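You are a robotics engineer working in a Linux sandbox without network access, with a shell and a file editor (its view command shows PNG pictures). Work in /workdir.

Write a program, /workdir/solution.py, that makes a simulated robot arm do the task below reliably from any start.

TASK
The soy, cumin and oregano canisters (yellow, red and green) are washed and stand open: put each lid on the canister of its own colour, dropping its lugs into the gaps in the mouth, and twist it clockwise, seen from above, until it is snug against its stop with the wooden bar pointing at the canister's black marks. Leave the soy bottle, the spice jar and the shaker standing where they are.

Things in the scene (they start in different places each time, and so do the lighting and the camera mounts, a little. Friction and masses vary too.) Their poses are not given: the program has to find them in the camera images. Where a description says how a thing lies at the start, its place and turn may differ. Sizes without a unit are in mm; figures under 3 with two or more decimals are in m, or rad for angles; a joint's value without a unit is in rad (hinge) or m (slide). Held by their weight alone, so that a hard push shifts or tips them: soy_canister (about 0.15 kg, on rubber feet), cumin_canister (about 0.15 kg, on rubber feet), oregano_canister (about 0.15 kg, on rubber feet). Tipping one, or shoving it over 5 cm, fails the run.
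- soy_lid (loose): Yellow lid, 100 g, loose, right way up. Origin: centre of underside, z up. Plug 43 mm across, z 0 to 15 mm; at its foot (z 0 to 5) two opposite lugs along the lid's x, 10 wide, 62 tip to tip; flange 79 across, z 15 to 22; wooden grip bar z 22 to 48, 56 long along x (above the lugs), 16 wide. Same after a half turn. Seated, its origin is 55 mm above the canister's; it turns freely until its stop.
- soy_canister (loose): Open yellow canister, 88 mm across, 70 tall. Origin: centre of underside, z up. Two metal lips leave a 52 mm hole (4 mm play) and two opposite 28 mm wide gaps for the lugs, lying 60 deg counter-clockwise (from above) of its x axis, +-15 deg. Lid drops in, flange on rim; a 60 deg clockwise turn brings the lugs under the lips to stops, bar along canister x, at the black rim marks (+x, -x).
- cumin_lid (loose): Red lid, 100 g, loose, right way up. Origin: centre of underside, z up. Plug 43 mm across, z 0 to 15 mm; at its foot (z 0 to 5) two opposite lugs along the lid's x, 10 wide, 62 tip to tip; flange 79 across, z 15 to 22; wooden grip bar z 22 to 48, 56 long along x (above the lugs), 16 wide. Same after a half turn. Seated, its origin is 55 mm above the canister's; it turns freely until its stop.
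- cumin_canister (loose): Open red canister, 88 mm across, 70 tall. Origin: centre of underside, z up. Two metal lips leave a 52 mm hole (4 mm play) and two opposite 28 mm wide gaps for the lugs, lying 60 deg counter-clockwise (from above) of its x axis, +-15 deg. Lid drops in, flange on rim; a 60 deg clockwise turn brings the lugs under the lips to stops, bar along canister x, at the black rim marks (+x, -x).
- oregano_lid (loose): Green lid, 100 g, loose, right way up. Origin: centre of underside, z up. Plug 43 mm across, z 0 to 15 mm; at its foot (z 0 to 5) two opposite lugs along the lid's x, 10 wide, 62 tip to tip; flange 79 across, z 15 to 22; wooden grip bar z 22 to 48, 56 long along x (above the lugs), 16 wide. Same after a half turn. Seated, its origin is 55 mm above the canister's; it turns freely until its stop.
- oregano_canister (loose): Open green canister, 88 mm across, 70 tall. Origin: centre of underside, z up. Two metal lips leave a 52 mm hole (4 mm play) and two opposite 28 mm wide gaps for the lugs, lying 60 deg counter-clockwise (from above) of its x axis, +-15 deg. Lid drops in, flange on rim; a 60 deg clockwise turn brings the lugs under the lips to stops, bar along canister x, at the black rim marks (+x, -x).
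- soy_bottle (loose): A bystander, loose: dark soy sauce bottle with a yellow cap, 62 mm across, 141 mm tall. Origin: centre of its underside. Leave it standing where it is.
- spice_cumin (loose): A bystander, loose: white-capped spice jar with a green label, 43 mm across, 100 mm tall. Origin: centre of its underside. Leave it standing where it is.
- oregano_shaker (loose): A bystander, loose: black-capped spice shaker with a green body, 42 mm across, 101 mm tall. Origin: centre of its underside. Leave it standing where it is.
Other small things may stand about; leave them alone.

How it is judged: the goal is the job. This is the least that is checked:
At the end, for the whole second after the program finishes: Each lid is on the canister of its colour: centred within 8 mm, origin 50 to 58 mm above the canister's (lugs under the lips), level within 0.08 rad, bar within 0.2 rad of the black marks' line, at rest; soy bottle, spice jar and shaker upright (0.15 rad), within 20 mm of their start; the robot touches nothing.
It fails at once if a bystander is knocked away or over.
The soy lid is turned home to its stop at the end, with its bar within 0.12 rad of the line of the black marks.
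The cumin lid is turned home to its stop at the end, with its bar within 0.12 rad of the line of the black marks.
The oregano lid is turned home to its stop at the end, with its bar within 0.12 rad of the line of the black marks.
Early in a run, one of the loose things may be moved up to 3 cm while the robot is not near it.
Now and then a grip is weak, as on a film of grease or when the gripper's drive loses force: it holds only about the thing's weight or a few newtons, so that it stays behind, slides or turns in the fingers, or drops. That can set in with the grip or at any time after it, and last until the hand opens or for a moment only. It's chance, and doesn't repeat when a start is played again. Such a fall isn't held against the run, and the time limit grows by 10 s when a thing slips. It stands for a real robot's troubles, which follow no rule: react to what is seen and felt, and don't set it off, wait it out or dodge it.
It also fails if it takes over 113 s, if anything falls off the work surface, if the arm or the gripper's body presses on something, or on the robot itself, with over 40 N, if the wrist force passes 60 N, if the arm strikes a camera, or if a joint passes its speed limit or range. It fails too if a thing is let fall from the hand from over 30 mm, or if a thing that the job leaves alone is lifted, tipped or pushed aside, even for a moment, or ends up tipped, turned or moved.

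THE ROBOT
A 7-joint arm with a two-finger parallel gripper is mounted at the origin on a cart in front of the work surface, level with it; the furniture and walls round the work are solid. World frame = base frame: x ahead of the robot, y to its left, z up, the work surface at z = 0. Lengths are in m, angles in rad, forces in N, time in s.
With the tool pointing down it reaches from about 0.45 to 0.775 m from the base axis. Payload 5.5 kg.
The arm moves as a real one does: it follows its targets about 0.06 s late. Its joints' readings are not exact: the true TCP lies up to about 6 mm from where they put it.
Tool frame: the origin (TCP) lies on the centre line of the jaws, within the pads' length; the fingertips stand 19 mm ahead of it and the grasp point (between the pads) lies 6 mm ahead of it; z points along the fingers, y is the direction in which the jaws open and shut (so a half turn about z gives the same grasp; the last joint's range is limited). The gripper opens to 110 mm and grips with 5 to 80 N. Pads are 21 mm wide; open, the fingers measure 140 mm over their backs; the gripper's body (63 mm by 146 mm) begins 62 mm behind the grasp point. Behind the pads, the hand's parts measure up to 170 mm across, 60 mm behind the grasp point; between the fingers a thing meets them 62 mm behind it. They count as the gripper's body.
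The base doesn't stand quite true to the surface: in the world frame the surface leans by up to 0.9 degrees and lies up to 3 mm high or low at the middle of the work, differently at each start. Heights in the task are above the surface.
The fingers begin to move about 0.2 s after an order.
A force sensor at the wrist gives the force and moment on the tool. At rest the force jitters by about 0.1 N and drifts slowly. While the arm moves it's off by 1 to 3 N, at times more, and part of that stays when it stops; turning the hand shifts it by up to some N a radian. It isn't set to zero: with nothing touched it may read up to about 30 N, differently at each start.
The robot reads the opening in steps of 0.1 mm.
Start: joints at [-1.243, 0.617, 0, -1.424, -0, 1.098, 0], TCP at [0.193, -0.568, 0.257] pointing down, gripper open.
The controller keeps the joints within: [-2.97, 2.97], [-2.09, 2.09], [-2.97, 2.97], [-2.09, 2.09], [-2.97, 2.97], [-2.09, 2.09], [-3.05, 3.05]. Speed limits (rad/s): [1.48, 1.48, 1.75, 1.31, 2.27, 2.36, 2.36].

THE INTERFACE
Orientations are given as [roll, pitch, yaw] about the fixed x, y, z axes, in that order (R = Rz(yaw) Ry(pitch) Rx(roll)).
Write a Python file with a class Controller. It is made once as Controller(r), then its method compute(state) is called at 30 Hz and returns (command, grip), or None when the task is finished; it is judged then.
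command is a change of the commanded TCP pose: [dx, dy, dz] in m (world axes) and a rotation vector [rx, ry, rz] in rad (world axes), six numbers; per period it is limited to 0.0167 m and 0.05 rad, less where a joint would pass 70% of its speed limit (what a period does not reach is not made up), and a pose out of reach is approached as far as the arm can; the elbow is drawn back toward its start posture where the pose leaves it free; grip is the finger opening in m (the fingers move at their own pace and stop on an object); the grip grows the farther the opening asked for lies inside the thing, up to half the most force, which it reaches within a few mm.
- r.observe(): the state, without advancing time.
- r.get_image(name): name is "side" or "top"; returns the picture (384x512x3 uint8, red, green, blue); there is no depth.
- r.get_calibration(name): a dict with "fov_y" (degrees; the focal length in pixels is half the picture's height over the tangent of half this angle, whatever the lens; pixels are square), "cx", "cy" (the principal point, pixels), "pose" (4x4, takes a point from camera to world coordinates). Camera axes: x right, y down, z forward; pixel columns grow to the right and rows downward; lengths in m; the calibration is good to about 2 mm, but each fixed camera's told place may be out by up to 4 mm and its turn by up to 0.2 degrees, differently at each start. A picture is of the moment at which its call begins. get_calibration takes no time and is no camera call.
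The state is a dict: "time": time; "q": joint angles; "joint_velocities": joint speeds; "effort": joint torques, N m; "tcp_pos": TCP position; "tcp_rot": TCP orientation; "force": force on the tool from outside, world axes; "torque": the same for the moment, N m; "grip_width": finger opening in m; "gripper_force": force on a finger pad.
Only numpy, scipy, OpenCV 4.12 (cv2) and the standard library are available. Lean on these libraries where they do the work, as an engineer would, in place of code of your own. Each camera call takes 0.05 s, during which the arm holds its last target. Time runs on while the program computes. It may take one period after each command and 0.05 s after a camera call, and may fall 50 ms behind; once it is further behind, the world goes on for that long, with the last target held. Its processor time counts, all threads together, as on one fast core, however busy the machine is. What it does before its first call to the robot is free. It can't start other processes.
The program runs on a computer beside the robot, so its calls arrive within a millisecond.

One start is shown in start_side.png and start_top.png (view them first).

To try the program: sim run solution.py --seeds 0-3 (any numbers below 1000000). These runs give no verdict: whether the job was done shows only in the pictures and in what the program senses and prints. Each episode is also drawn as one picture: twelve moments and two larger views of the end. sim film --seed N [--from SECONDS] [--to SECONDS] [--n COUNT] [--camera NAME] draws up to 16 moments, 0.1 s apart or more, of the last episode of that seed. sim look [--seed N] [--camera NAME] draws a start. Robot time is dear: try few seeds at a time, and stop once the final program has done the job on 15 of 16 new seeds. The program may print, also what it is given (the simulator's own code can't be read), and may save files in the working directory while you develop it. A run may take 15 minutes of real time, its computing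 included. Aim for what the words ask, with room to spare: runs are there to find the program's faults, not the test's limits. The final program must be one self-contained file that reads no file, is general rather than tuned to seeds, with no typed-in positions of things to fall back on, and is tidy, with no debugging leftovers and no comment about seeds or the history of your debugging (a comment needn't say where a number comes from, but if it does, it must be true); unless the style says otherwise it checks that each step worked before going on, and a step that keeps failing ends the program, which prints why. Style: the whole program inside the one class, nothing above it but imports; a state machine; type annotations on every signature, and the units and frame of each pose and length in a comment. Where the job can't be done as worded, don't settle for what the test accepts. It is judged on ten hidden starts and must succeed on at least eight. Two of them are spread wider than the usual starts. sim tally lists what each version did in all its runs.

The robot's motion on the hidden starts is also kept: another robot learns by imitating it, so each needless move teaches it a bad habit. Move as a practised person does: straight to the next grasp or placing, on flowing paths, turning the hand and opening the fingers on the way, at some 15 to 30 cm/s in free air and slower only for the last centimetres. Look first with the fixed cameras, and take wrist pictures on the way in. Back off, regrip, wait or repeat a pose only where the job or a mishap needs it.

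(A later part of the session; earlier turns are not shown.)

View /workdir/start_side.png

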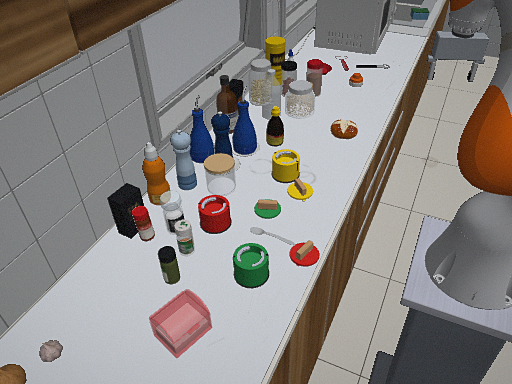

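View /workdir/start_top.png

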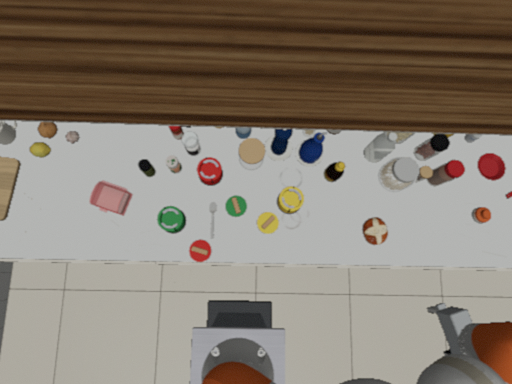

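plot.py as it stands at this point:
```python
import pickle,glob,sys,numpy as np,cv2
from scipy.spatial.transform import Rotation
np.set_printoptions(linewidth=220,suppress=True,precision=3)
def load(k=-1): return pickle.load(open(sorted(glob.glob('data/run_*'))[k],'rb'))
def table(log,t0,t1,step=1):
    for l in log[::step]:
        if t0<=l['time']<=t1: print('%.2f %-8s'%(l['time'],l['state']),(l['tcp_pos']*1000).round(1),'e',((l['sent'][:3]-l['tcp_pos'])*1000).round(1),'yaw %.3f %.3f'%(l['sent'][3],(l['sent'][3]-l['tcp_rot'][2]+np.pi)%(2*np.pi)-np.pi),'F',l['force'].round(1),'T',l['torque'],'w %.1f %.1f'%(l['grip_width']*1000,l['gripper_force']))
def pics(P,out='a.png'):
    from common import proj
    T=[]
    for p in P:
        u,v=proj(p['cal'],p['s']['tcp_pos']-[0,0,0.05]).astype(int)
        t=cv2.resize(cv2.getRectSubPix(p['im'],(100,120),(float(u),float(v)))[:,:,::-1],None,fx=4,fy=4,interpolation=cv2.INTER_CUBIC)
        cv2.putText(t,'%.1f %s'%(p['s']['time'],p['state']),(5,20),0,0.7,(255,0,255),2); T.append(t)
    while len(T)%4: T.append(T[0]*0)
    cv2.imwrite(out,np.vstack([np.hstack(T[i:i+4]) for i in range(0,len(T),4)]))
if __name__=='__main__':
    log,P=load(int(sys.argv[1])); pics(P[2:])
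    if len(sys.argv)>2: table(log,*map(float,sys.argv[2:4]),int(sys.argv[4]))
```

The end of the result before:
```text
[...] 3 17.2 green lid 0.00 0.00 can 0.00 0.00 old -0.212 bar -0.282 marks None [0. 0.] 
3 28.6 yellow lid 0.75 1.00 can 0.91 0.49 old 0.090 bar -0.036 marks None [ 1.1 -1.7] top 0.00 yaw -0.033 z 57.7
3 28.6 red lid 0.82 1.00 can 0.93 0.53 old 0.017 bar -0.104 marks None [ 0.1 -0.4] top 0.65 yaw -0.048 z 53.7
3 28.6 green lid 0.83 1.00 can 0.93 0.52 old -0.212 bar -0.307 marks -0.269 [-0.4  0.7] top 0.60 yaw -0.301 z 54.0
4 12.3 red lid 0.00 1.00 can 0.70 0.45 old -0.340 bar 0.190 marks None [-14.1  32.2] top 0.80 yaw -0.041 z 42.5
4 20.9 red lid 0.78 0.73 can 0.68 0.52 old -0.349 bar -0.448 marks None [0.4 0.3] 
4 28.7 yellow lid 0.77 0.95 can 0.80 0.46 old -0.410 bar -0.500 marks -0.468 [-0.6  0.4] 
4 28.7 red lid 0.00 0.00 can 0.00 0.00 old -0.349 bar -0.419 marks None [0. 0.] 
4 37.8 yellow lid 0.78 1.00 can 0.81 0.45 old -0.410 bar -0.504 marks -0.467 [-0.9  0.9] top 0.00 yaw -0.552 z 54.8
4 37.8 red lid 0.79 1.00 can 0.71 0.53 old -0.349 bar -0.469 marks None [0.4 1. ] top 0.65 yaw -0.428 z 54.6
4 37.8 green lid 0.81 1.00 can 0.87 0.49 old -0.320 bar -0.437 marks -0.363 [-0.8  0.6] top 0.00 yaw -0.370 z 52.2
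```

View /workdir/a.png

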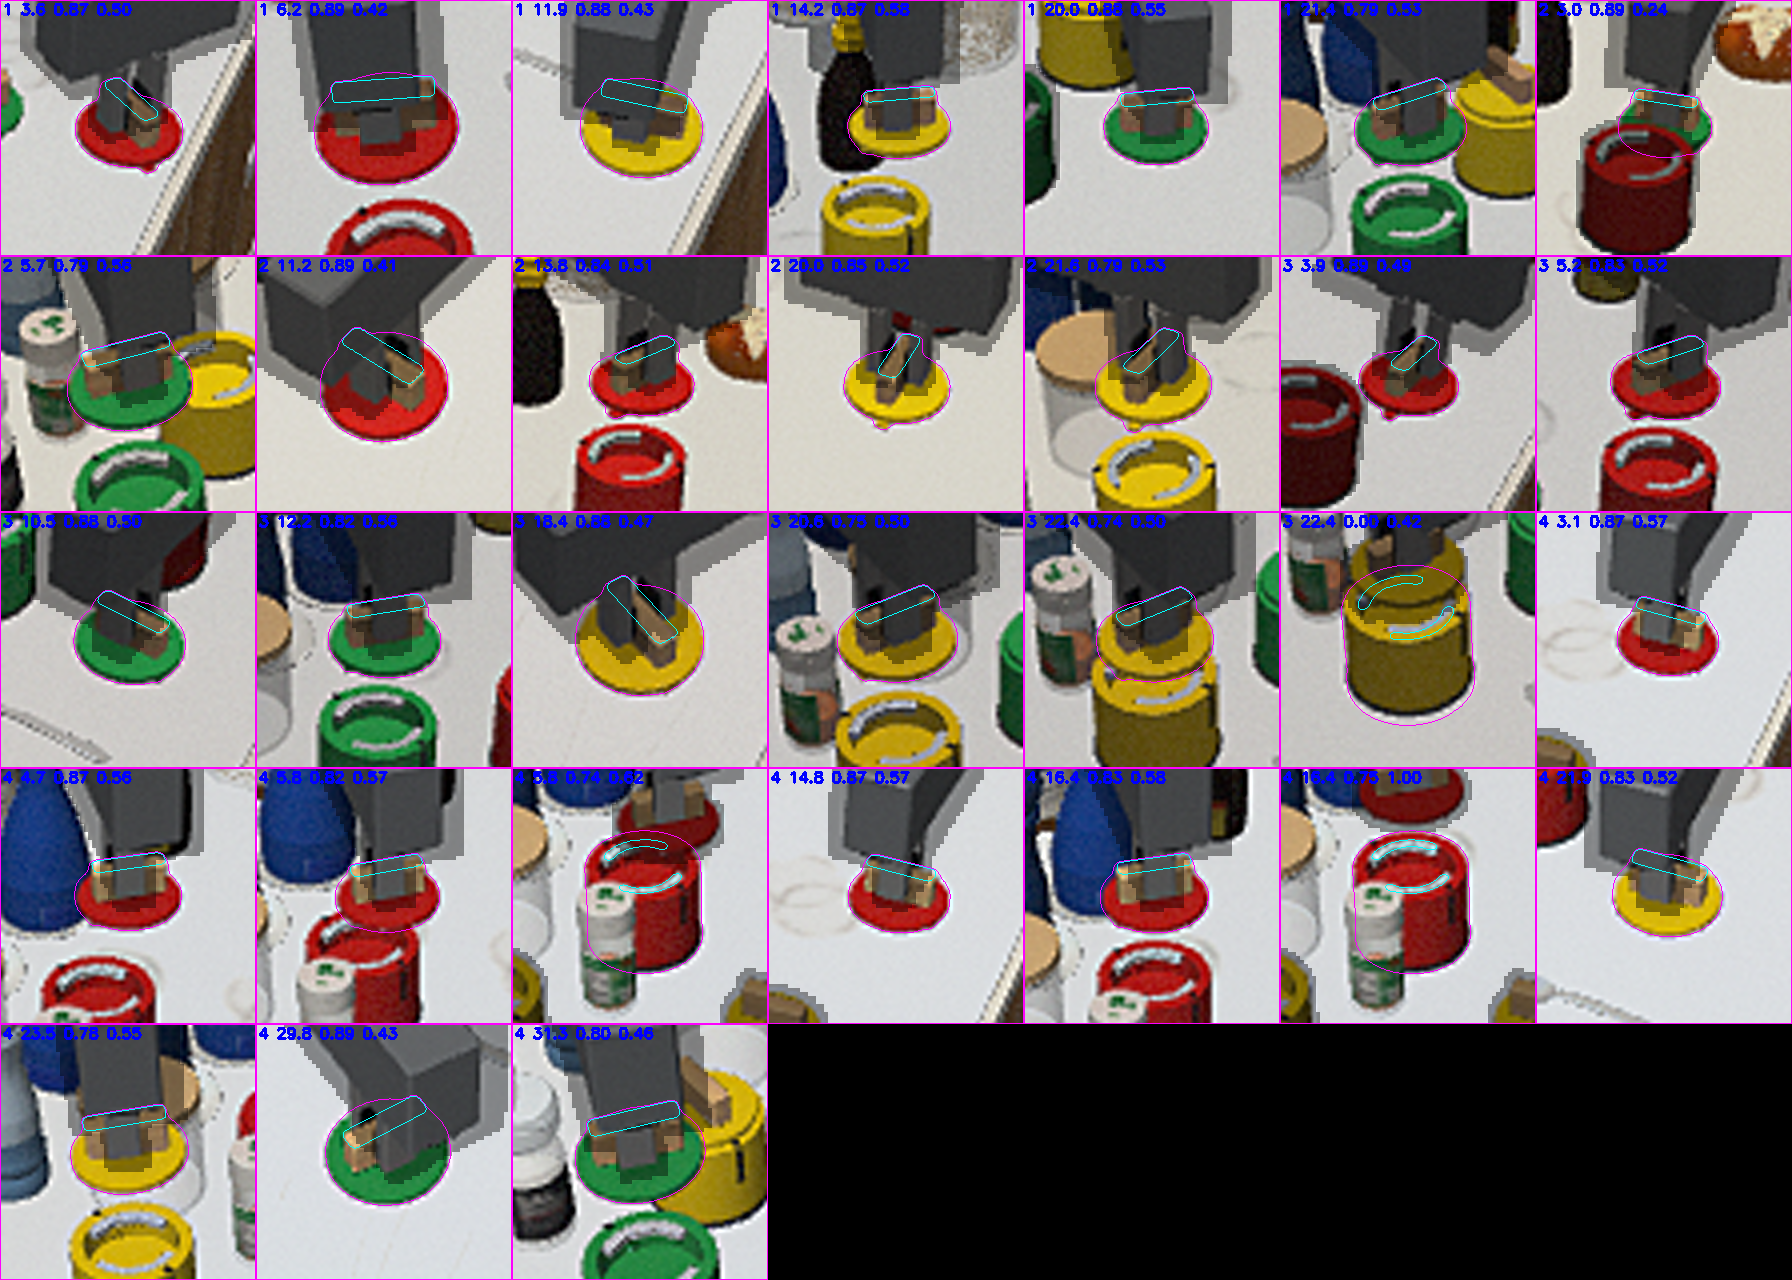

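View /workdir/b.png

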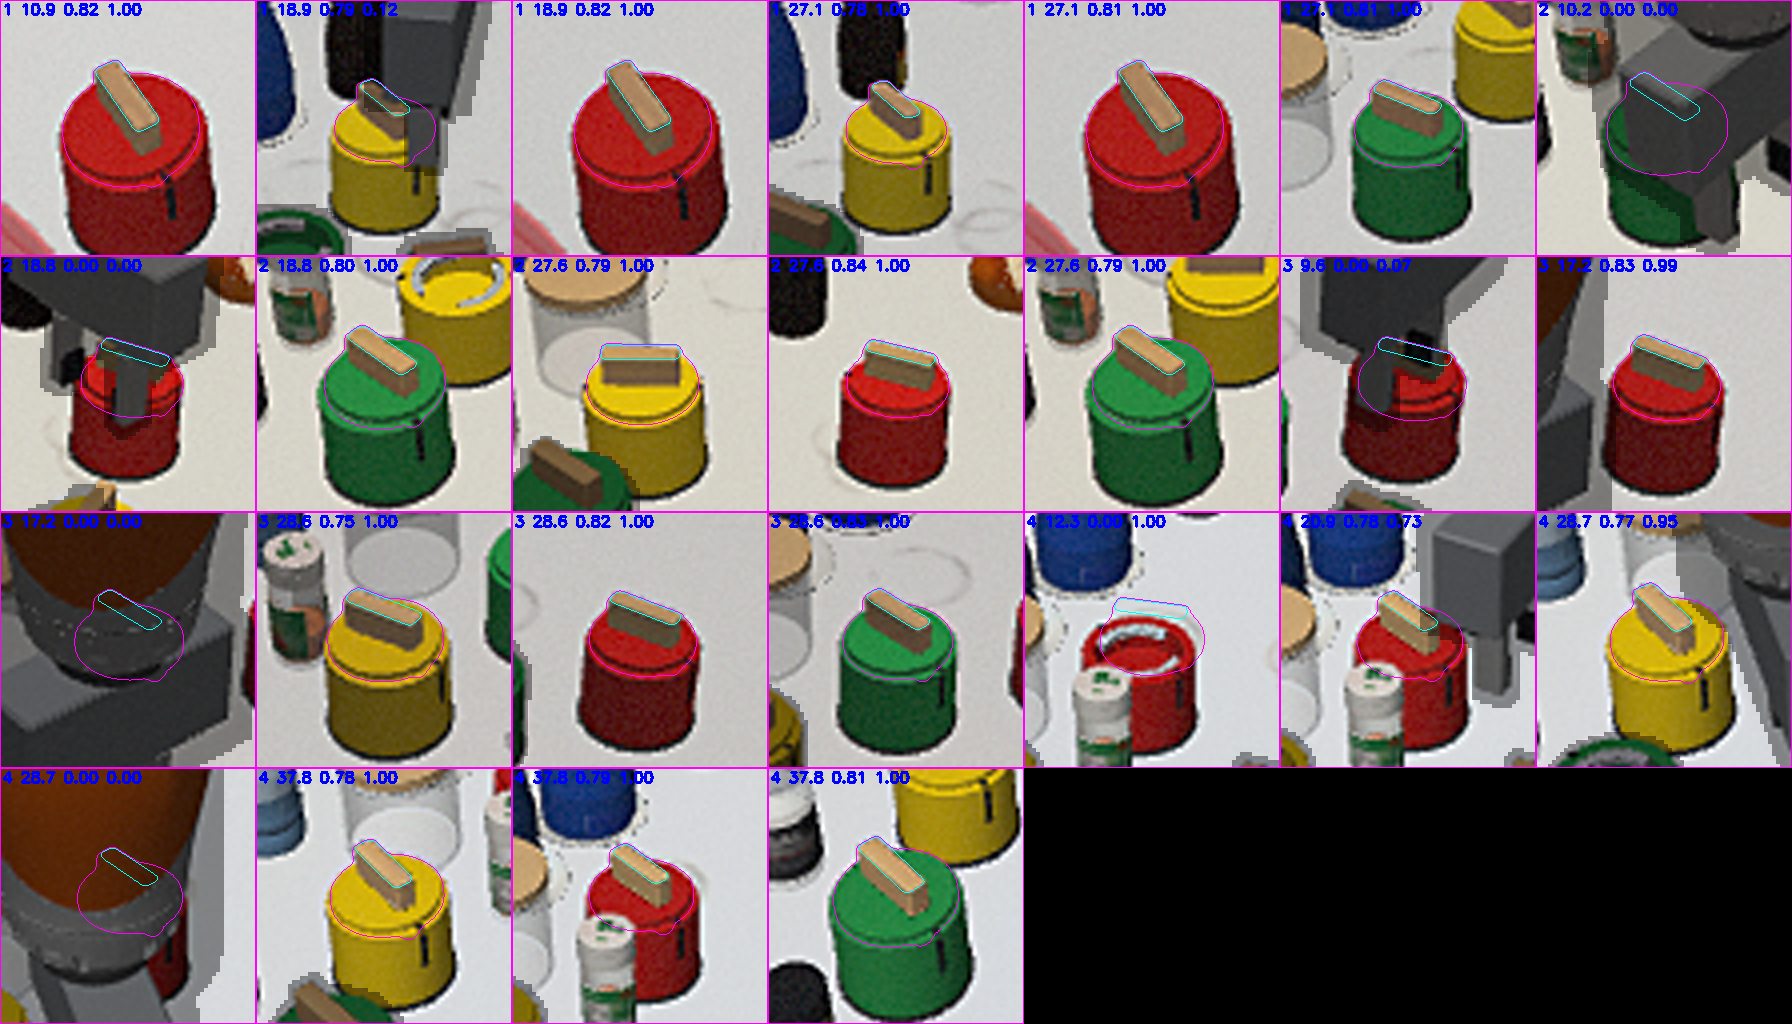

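```bash
cd /workdir; python3 plot.py 2 6.4 9.3 2; python3 - <<'E'
from plot import *
for k in range(1,5):
    log,P=load(k); F=np.array([l['force'] for l in log]); 
    for i in range(1,len(log)):
        if log[i]['state']=='twist' and log[i-1]['state']!='twist':
            j=i
            while log[j]['state']=='twist': j+=1
            print(k,'%.1f'%log[i]['time'],(F[i:j:3,2]-F[i-8:i-2,2].mean()).round(0), ((log[j-1]['tcp_pos'][2]-log[i]['tcp_pos'][2])*1000).round(1))
    print('min gripforce while held',min(l['gripper_force'] for l in log if l['state'] in('carry','insert','twist')))
E
```

```text
6.40 insert   [653.3 180.3 124.3] e [ 0.1  0.1 -2.6] yaw 3.956 -0.000 F [ 1.  -5.4 -5.1] T [-0.01  -0.046  0.098] w 15.8 39.9
6.47 insert   [653.3 180.3 122.1] e [ 0.1  0.  -1.6] yaw 3.956 -0.000 F [ 1.2 -6.2 -5.5] T [-0.005 -0.057  0.118] w 15.8 39.9
6.53 insert   [653.3 180.3 120.8] e [ 0.1  0.  -1.5] yaw 3.956 -0.000 F [ 1.4 -6.2 -4.7] T [-0.006 -0.07   0.109] w 15.8 39.9
6.60 insert   [653.4 180.3 119.6] e [ 0.1  0.  -1.5] yaw 3.956 -0.000 F [ 1.3 -6.1 -5. ] T [-0.016 -0.063  0.109] w 15.8 39.9
6.67 insert   [653.4 180.3 118.4] e [ 0.   0.  -1.5] yaw 3.956 -0.000 F [ 1.  -6.5 -4.2] T [ 0.007 -0.056  0.093] w 15.8 39.9
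6.73 insert   [653.4 180.3 117.2] e [ 0.   0.  -1.5] yaw 3.956 -0.000 F [ 1.  -6.9 -4.1] T [-0.016 -0.062  0.112] w 15.8 39.9
6.80 insert   [653.4 180.3 116. ] e [ 0.   0.  -1.5] yaw 3.956 -0.000 F [ 0.9 -6.  -5.3] T [-0.018 -0.052  0.105] w 15.8 39.9
6.87 insert   [653.4 180.3 114.8] e [ 0.   0.  -1.5] yaw 3.956 -0.000 F [ 1.6 -5.8 -4.7] T [ 0.008 -0.059  0.078] w 15.8 39.9
6.93 insert   [653.4 180.3 113.6] e [ 0.   0.  -1.5] yaw 3.956 -0.000 F [ 0.6 -6.1 -4.7] T [ 0.007 -0.046  0.098] w 15.8 39.9
7.00 insert   [653.4 180.3 112.4] e [ 0.   0.  -1.5] yaw 3.956 -0.000 F [ 1.2 -6.3 -4.5] T [-0.013 -0.061  0.097] w 15.8 39.9
7.07 insert   [653.4 180.3 111.2] e [ 0.   0.  -1.5] yaw 3.956 -0.000 F [ 1.6 -6.7 -4.7] T [-0.013 -0.064  0.113] w 15.8 39.9
7.13 insert   [653.4 180.3 110.1] e [ 0.   0.  -1.5] yaw 3.956 -0.000 F [ 0.8 -5.8 -4.1] T [-0.015 -0.055  0.107] w 15.8 39.9
7.20 insert   [653.4 180.3 108.9] e [ 0.   0.  -1.5] yaw 3.956 -0.000 F [ 0.7 -6.2 -4.9] T [-0.011 -0.055  0.108] w 15.8 39.9
7.27 insert   [653.4 180.3 107.6] e [ 0.   0.  -1.5] yaw 3.956 -0.000 F [ 1.1 -6.9 -4.8] T [-0.014 -0.059  0.101] w 15.8 39.9
7.33 insert   [653.4 180.3 106.5] e [ 0.   0.  -1.5] yaw 3.956 -0.000 F [ 0.7 -6.5 -4.3] T [-0.013 -0.053  0.11 ] w 15.8 39.9
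7.40 insert   [653.4 180.3 105.3] e [ 0.   0.  -1.5] yaw 3.956 -0.000 F [ 1.  -6.8 -4.5] T [-0.014 -0.067  0.102] w 15.8 39.9
7.47 twist    [653.5 180.3 104.9] e [-0.1 -0.   0.4] yaw 3.955 -0.001 F [-7.1 -9.1 26.1] T [-0.514  1.601  0.101] w 15.8 40.0
7.53 twist    [653.5 180.3 105.2] e [-0.1 -0.  -0. ] yaw 3.949 -0.007 F [ 0.6 -6.4 -4.5] T [-0.01  -0.036  0.081] w 15.8 39.9
7.60 twist    [653.4 180.3 105.2] e [ 0.  -0.  -0.1] yaw 3.932 -0.020 F [ 0.9 -6.3 -4.6] T [-0.003 -0.045  0.101] w 15.8 39.9
7.67 twist    [653.5 180.3 105.2] e [ 0.1 -0.1 -0. ] yaw 3.898 -0.039 F [ 0.8 -7.2 -3.9] T [ 0.049 -0.048  0.129] w 15.8 39.9
7.73 twist    [653.5 180.2 105.1] e [ 0.1 -0.1 -0. ] yaw 3.849 -0.060 F [ 0.6 -6.6 -2.5] T [ 0.059 -0.051  0.136] w 15.8 39.9
7.80 twist    [653.6 180.1 105.1] e [ 0.2 -0.1 -0. ] yaw 3.789 -0.077 F [ 0.3 -6.4 -2.4] T [ 0.044 -0.092  0.122] w 15.8 39.9
7.87 twist    [653.7 180.  105.1] e [ 0.2 -0.2 -0. ] yaw 3.723 -0.086 F [ 0.4 -6.  -4.3] T [ 0.022 -0.11   0.121] w 15.8 39.9
7.93 twist    [653.8 179.9 105.1] e [ 0.2 -0.2 -0. ] yaw 3.656 -0.088 F [ 1.2 -7.1 -3.2] T [ 0.018 -0.095  0.112] w 15.8 39.9
8.00 twist    [654.  179.8 105.1] e [ 0.1 -0.2 -0. ] yaw 3.590 -0.089 F [ 0.9 -5.8 -3.1] T [-0.026 -0.136  0.116] w 15.8 39.9
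8.07 twist    [654.1 179.6 105.1] e [ 0.1 -0.2 -0. ] yaw 3.523 -0.089 F [ 0.2 -4.5 -3.8] T [-0.057 -0.157  0.124] w 15.8 39.9
8.13 twist    [654.2 179.5 105. ] e [ 0.1 -0.2 -0. ] yaw 3.456 -0.089 F [ 2.4 -6.3 -3.2] T [-0.098 -0.155  0.131] w 15.8 39.9
8.20 twist    [654.3 179.3 105. ] e [ 0.1 -0.2 -0.1] yaw 3.390 -0.089 F [ 2.1 -5.2 -3.7] T [-0.11  -0.157  0.112] w 15.8 39.9
8.27 twist    [654.4 179.2 105. ] e [ 0.  -0.2 -0.1] yaw 3.323 -0.089 F [ 1.4 -6.8 -2.6] T [-0.162 -0.17   0.149] w 15.8 39.9
8.33 twist    [654.5 179.  105. ] e [ 0.  -0.2 -0.1] yaw 3.256 -0.089 F [ 1.2 -6.8 -2. ] T [-0.102 -0.106  0.161] w 15.8 39.9
8.40 twist    [654.5 178.8 105. ] e [ 0.  -0.2 -0.1] yaw 3.190 -0.089 F [ 2.4 -6.8 -1.3] T [-0.127 -0.058  0.158] w 15.8 39.9
8.47 twist    [654.5 178.7 105.1] e [-0.  -0.2 -0.1] yaw 3.124 -0.088 F [ 2.  -6.7 -2.5] T [-0.133 -0.038  0.161] w 15.8 39.9
8.53 twist    [654.6 178.5 105.1] e [-0.  -0.2 -0.1] yaw 3.061 -0.084 F [ 1.  -6.6 -1.7] T [-0.17  -0.04   0.169] w 15.8 39.9
8.60 twist    [654.6 178.3 105.1] e [-0.  -0.2 -0.1] yaw 3.006 -0.075 F [ 1.1 -5.6 -2.2] T [-0.175 -0.023  0.148] w 15.8 39.9
8.67 twist    [654.6 178.2 105.1] e [-0.1 -0.2 -0.1] yaw 2.962 -0.063 F [ 1.1 -6.7 -1.7] T [-0.178 -0.023  0.157] w 15.8 39.9
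8.73 twist    [654.6 178.1 105.1] e [-0.1 -0.1 -0.1] yaw 2.928 -0.049 F [ 2.3 -7.4 -1.6] T [-0.2   -0.002  0.138] w 15.8 39.9
8.80 twist    [654.6 178.  105.1] e [-0.1 -0.1 -0.1] yaw 2.901 -0.038 F [ 2.  -7.4 -1. ] T [-0.199  0.004  0.159] w 15.8 39.9
8.87 twist    [654.6 177.9 105.1] e [-0.1 -0.1 -0.1] yaw 2.879 -0.031 F [ 1.4 -7.7 -0.8] T [-0.21  -0.001  0.155] w 15.8 39.9
8.93 twist    [654.6 177.8 105.1] e [-0.1 -0.1 -0.1] yaw 2.861 -0.025 F [ 1.2 -7.  -1.7] T [-0.184 -0.035  0.141] w 15.8 39.9
9.00 twist    [654.6 177.7 105.1] e [-0.1 -0.  -0.1] yaw 2.849 -0.018 F [ 1.8 -7.4 -1.4] T [-0.211 -0.026  0.123] w 15.8 39.9
9.07 release  [654.7 177.6 105.1] e [-0.1  0.1 -0.1] yaw 2.842 -0.011 F [ 2.1 -7.3 -1.1] T [-0.233 -0.036  0.133] w 15.8 39.9
9.13 release  [654.7 177.7 105.1] e [-0.1 -0.  -0.1] yaw 2.840 -0.005 F [ 1.8 -7.3 -0.9] T [-0.17  -0.031  0.133] w 15.8 39.9
9.20 release  [654.6 177.7 105.1] e [-0.1 -0.  -0.1] yaw 2.839 -0.001 F [ 2.1 -7.2 -0.8] T [-0.183 -0.021  0.125] w 15.8 39.9
9.27 approach [654.6 177.7 105.1] e [-0.1 -0.  -0. ] yaw 2.839 -0.000 F [ 1.8 -7.  -3.5] T [-0.065 -0.07   0.084] w 20.6 0.0
1 8.0 [13.  0.  0.  1.  2.  1.  0.  1.  0.  1.  2.  1.  0.  1.  2.  2.] -0.1
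1 15.9 [12.  1.  1.  2.  2.  2.  2.  2.  2.  2.  1.  3.  3.  2.  1.  1.] 0.1
1 23.1 [30.  0.  0.  1.  1.  2.  3.  2.  2.  3.  3.  4.  3.  3.  3.  4.] 0.3
min gripforce while held 39.97348129749298
2 7.4 [27.  0.  1.  2.  2.  2.  1.  2.  1.  3.  3.  3.  4.  3.  4.  3.] 0.2
2 15.6 [ 9.  2. -0.  2.  2.  0.  0. -1.  1. -0. -1.  0.  1.  1.  4.  2.] -0.2
2 23.5 [15.  4.  2.  3.  4.  3.  3.  5.  3.  2.  3.  3.  3.  3.  3.  3.] 0.4
min gripforce while held 39.92045044898987
3 7.0 [45.  0. -0.  0.  0.  2.  2.  3.  3.  5.  4.  3.  3.  4.  4.  3.] 0.2
3 14.0 [6. 2. 0. 0. 1. 1. 1. 0. 0. 1. 0. 0. 3. 1. 2. 1.] -0.1
3 24.2 [11.  2.  2.  3.  3.  3.  3.  4.  2.  2.  3.  3.  4.  2.  2.  2.] 0.3
3 34.6 [28.  2.  2.  2.  1.  2.  0.  1.  1.  2.  2.  1.  0.  2.  2.  1.] 0.1
min gripforce while held 39.81694579124451
4 18.2 [11.  1.  1.  0.  2.  1.  1.  1.  0.  1.  2.  1.  0.  1.  1.  2.] -0.2
4 25.4 [23.  2.  2.  3.  2.  1.  0.  2. -0. -0.  1.  3.  2.  3.  5.  3.] 0.1
4 33.2 [10.  1.  1.  3.  2.  2.  2.  3.  2.  4.  3.  4.  3.  2.  3.  2.] 0.2
min gripforce while held 39.88761305809021
```

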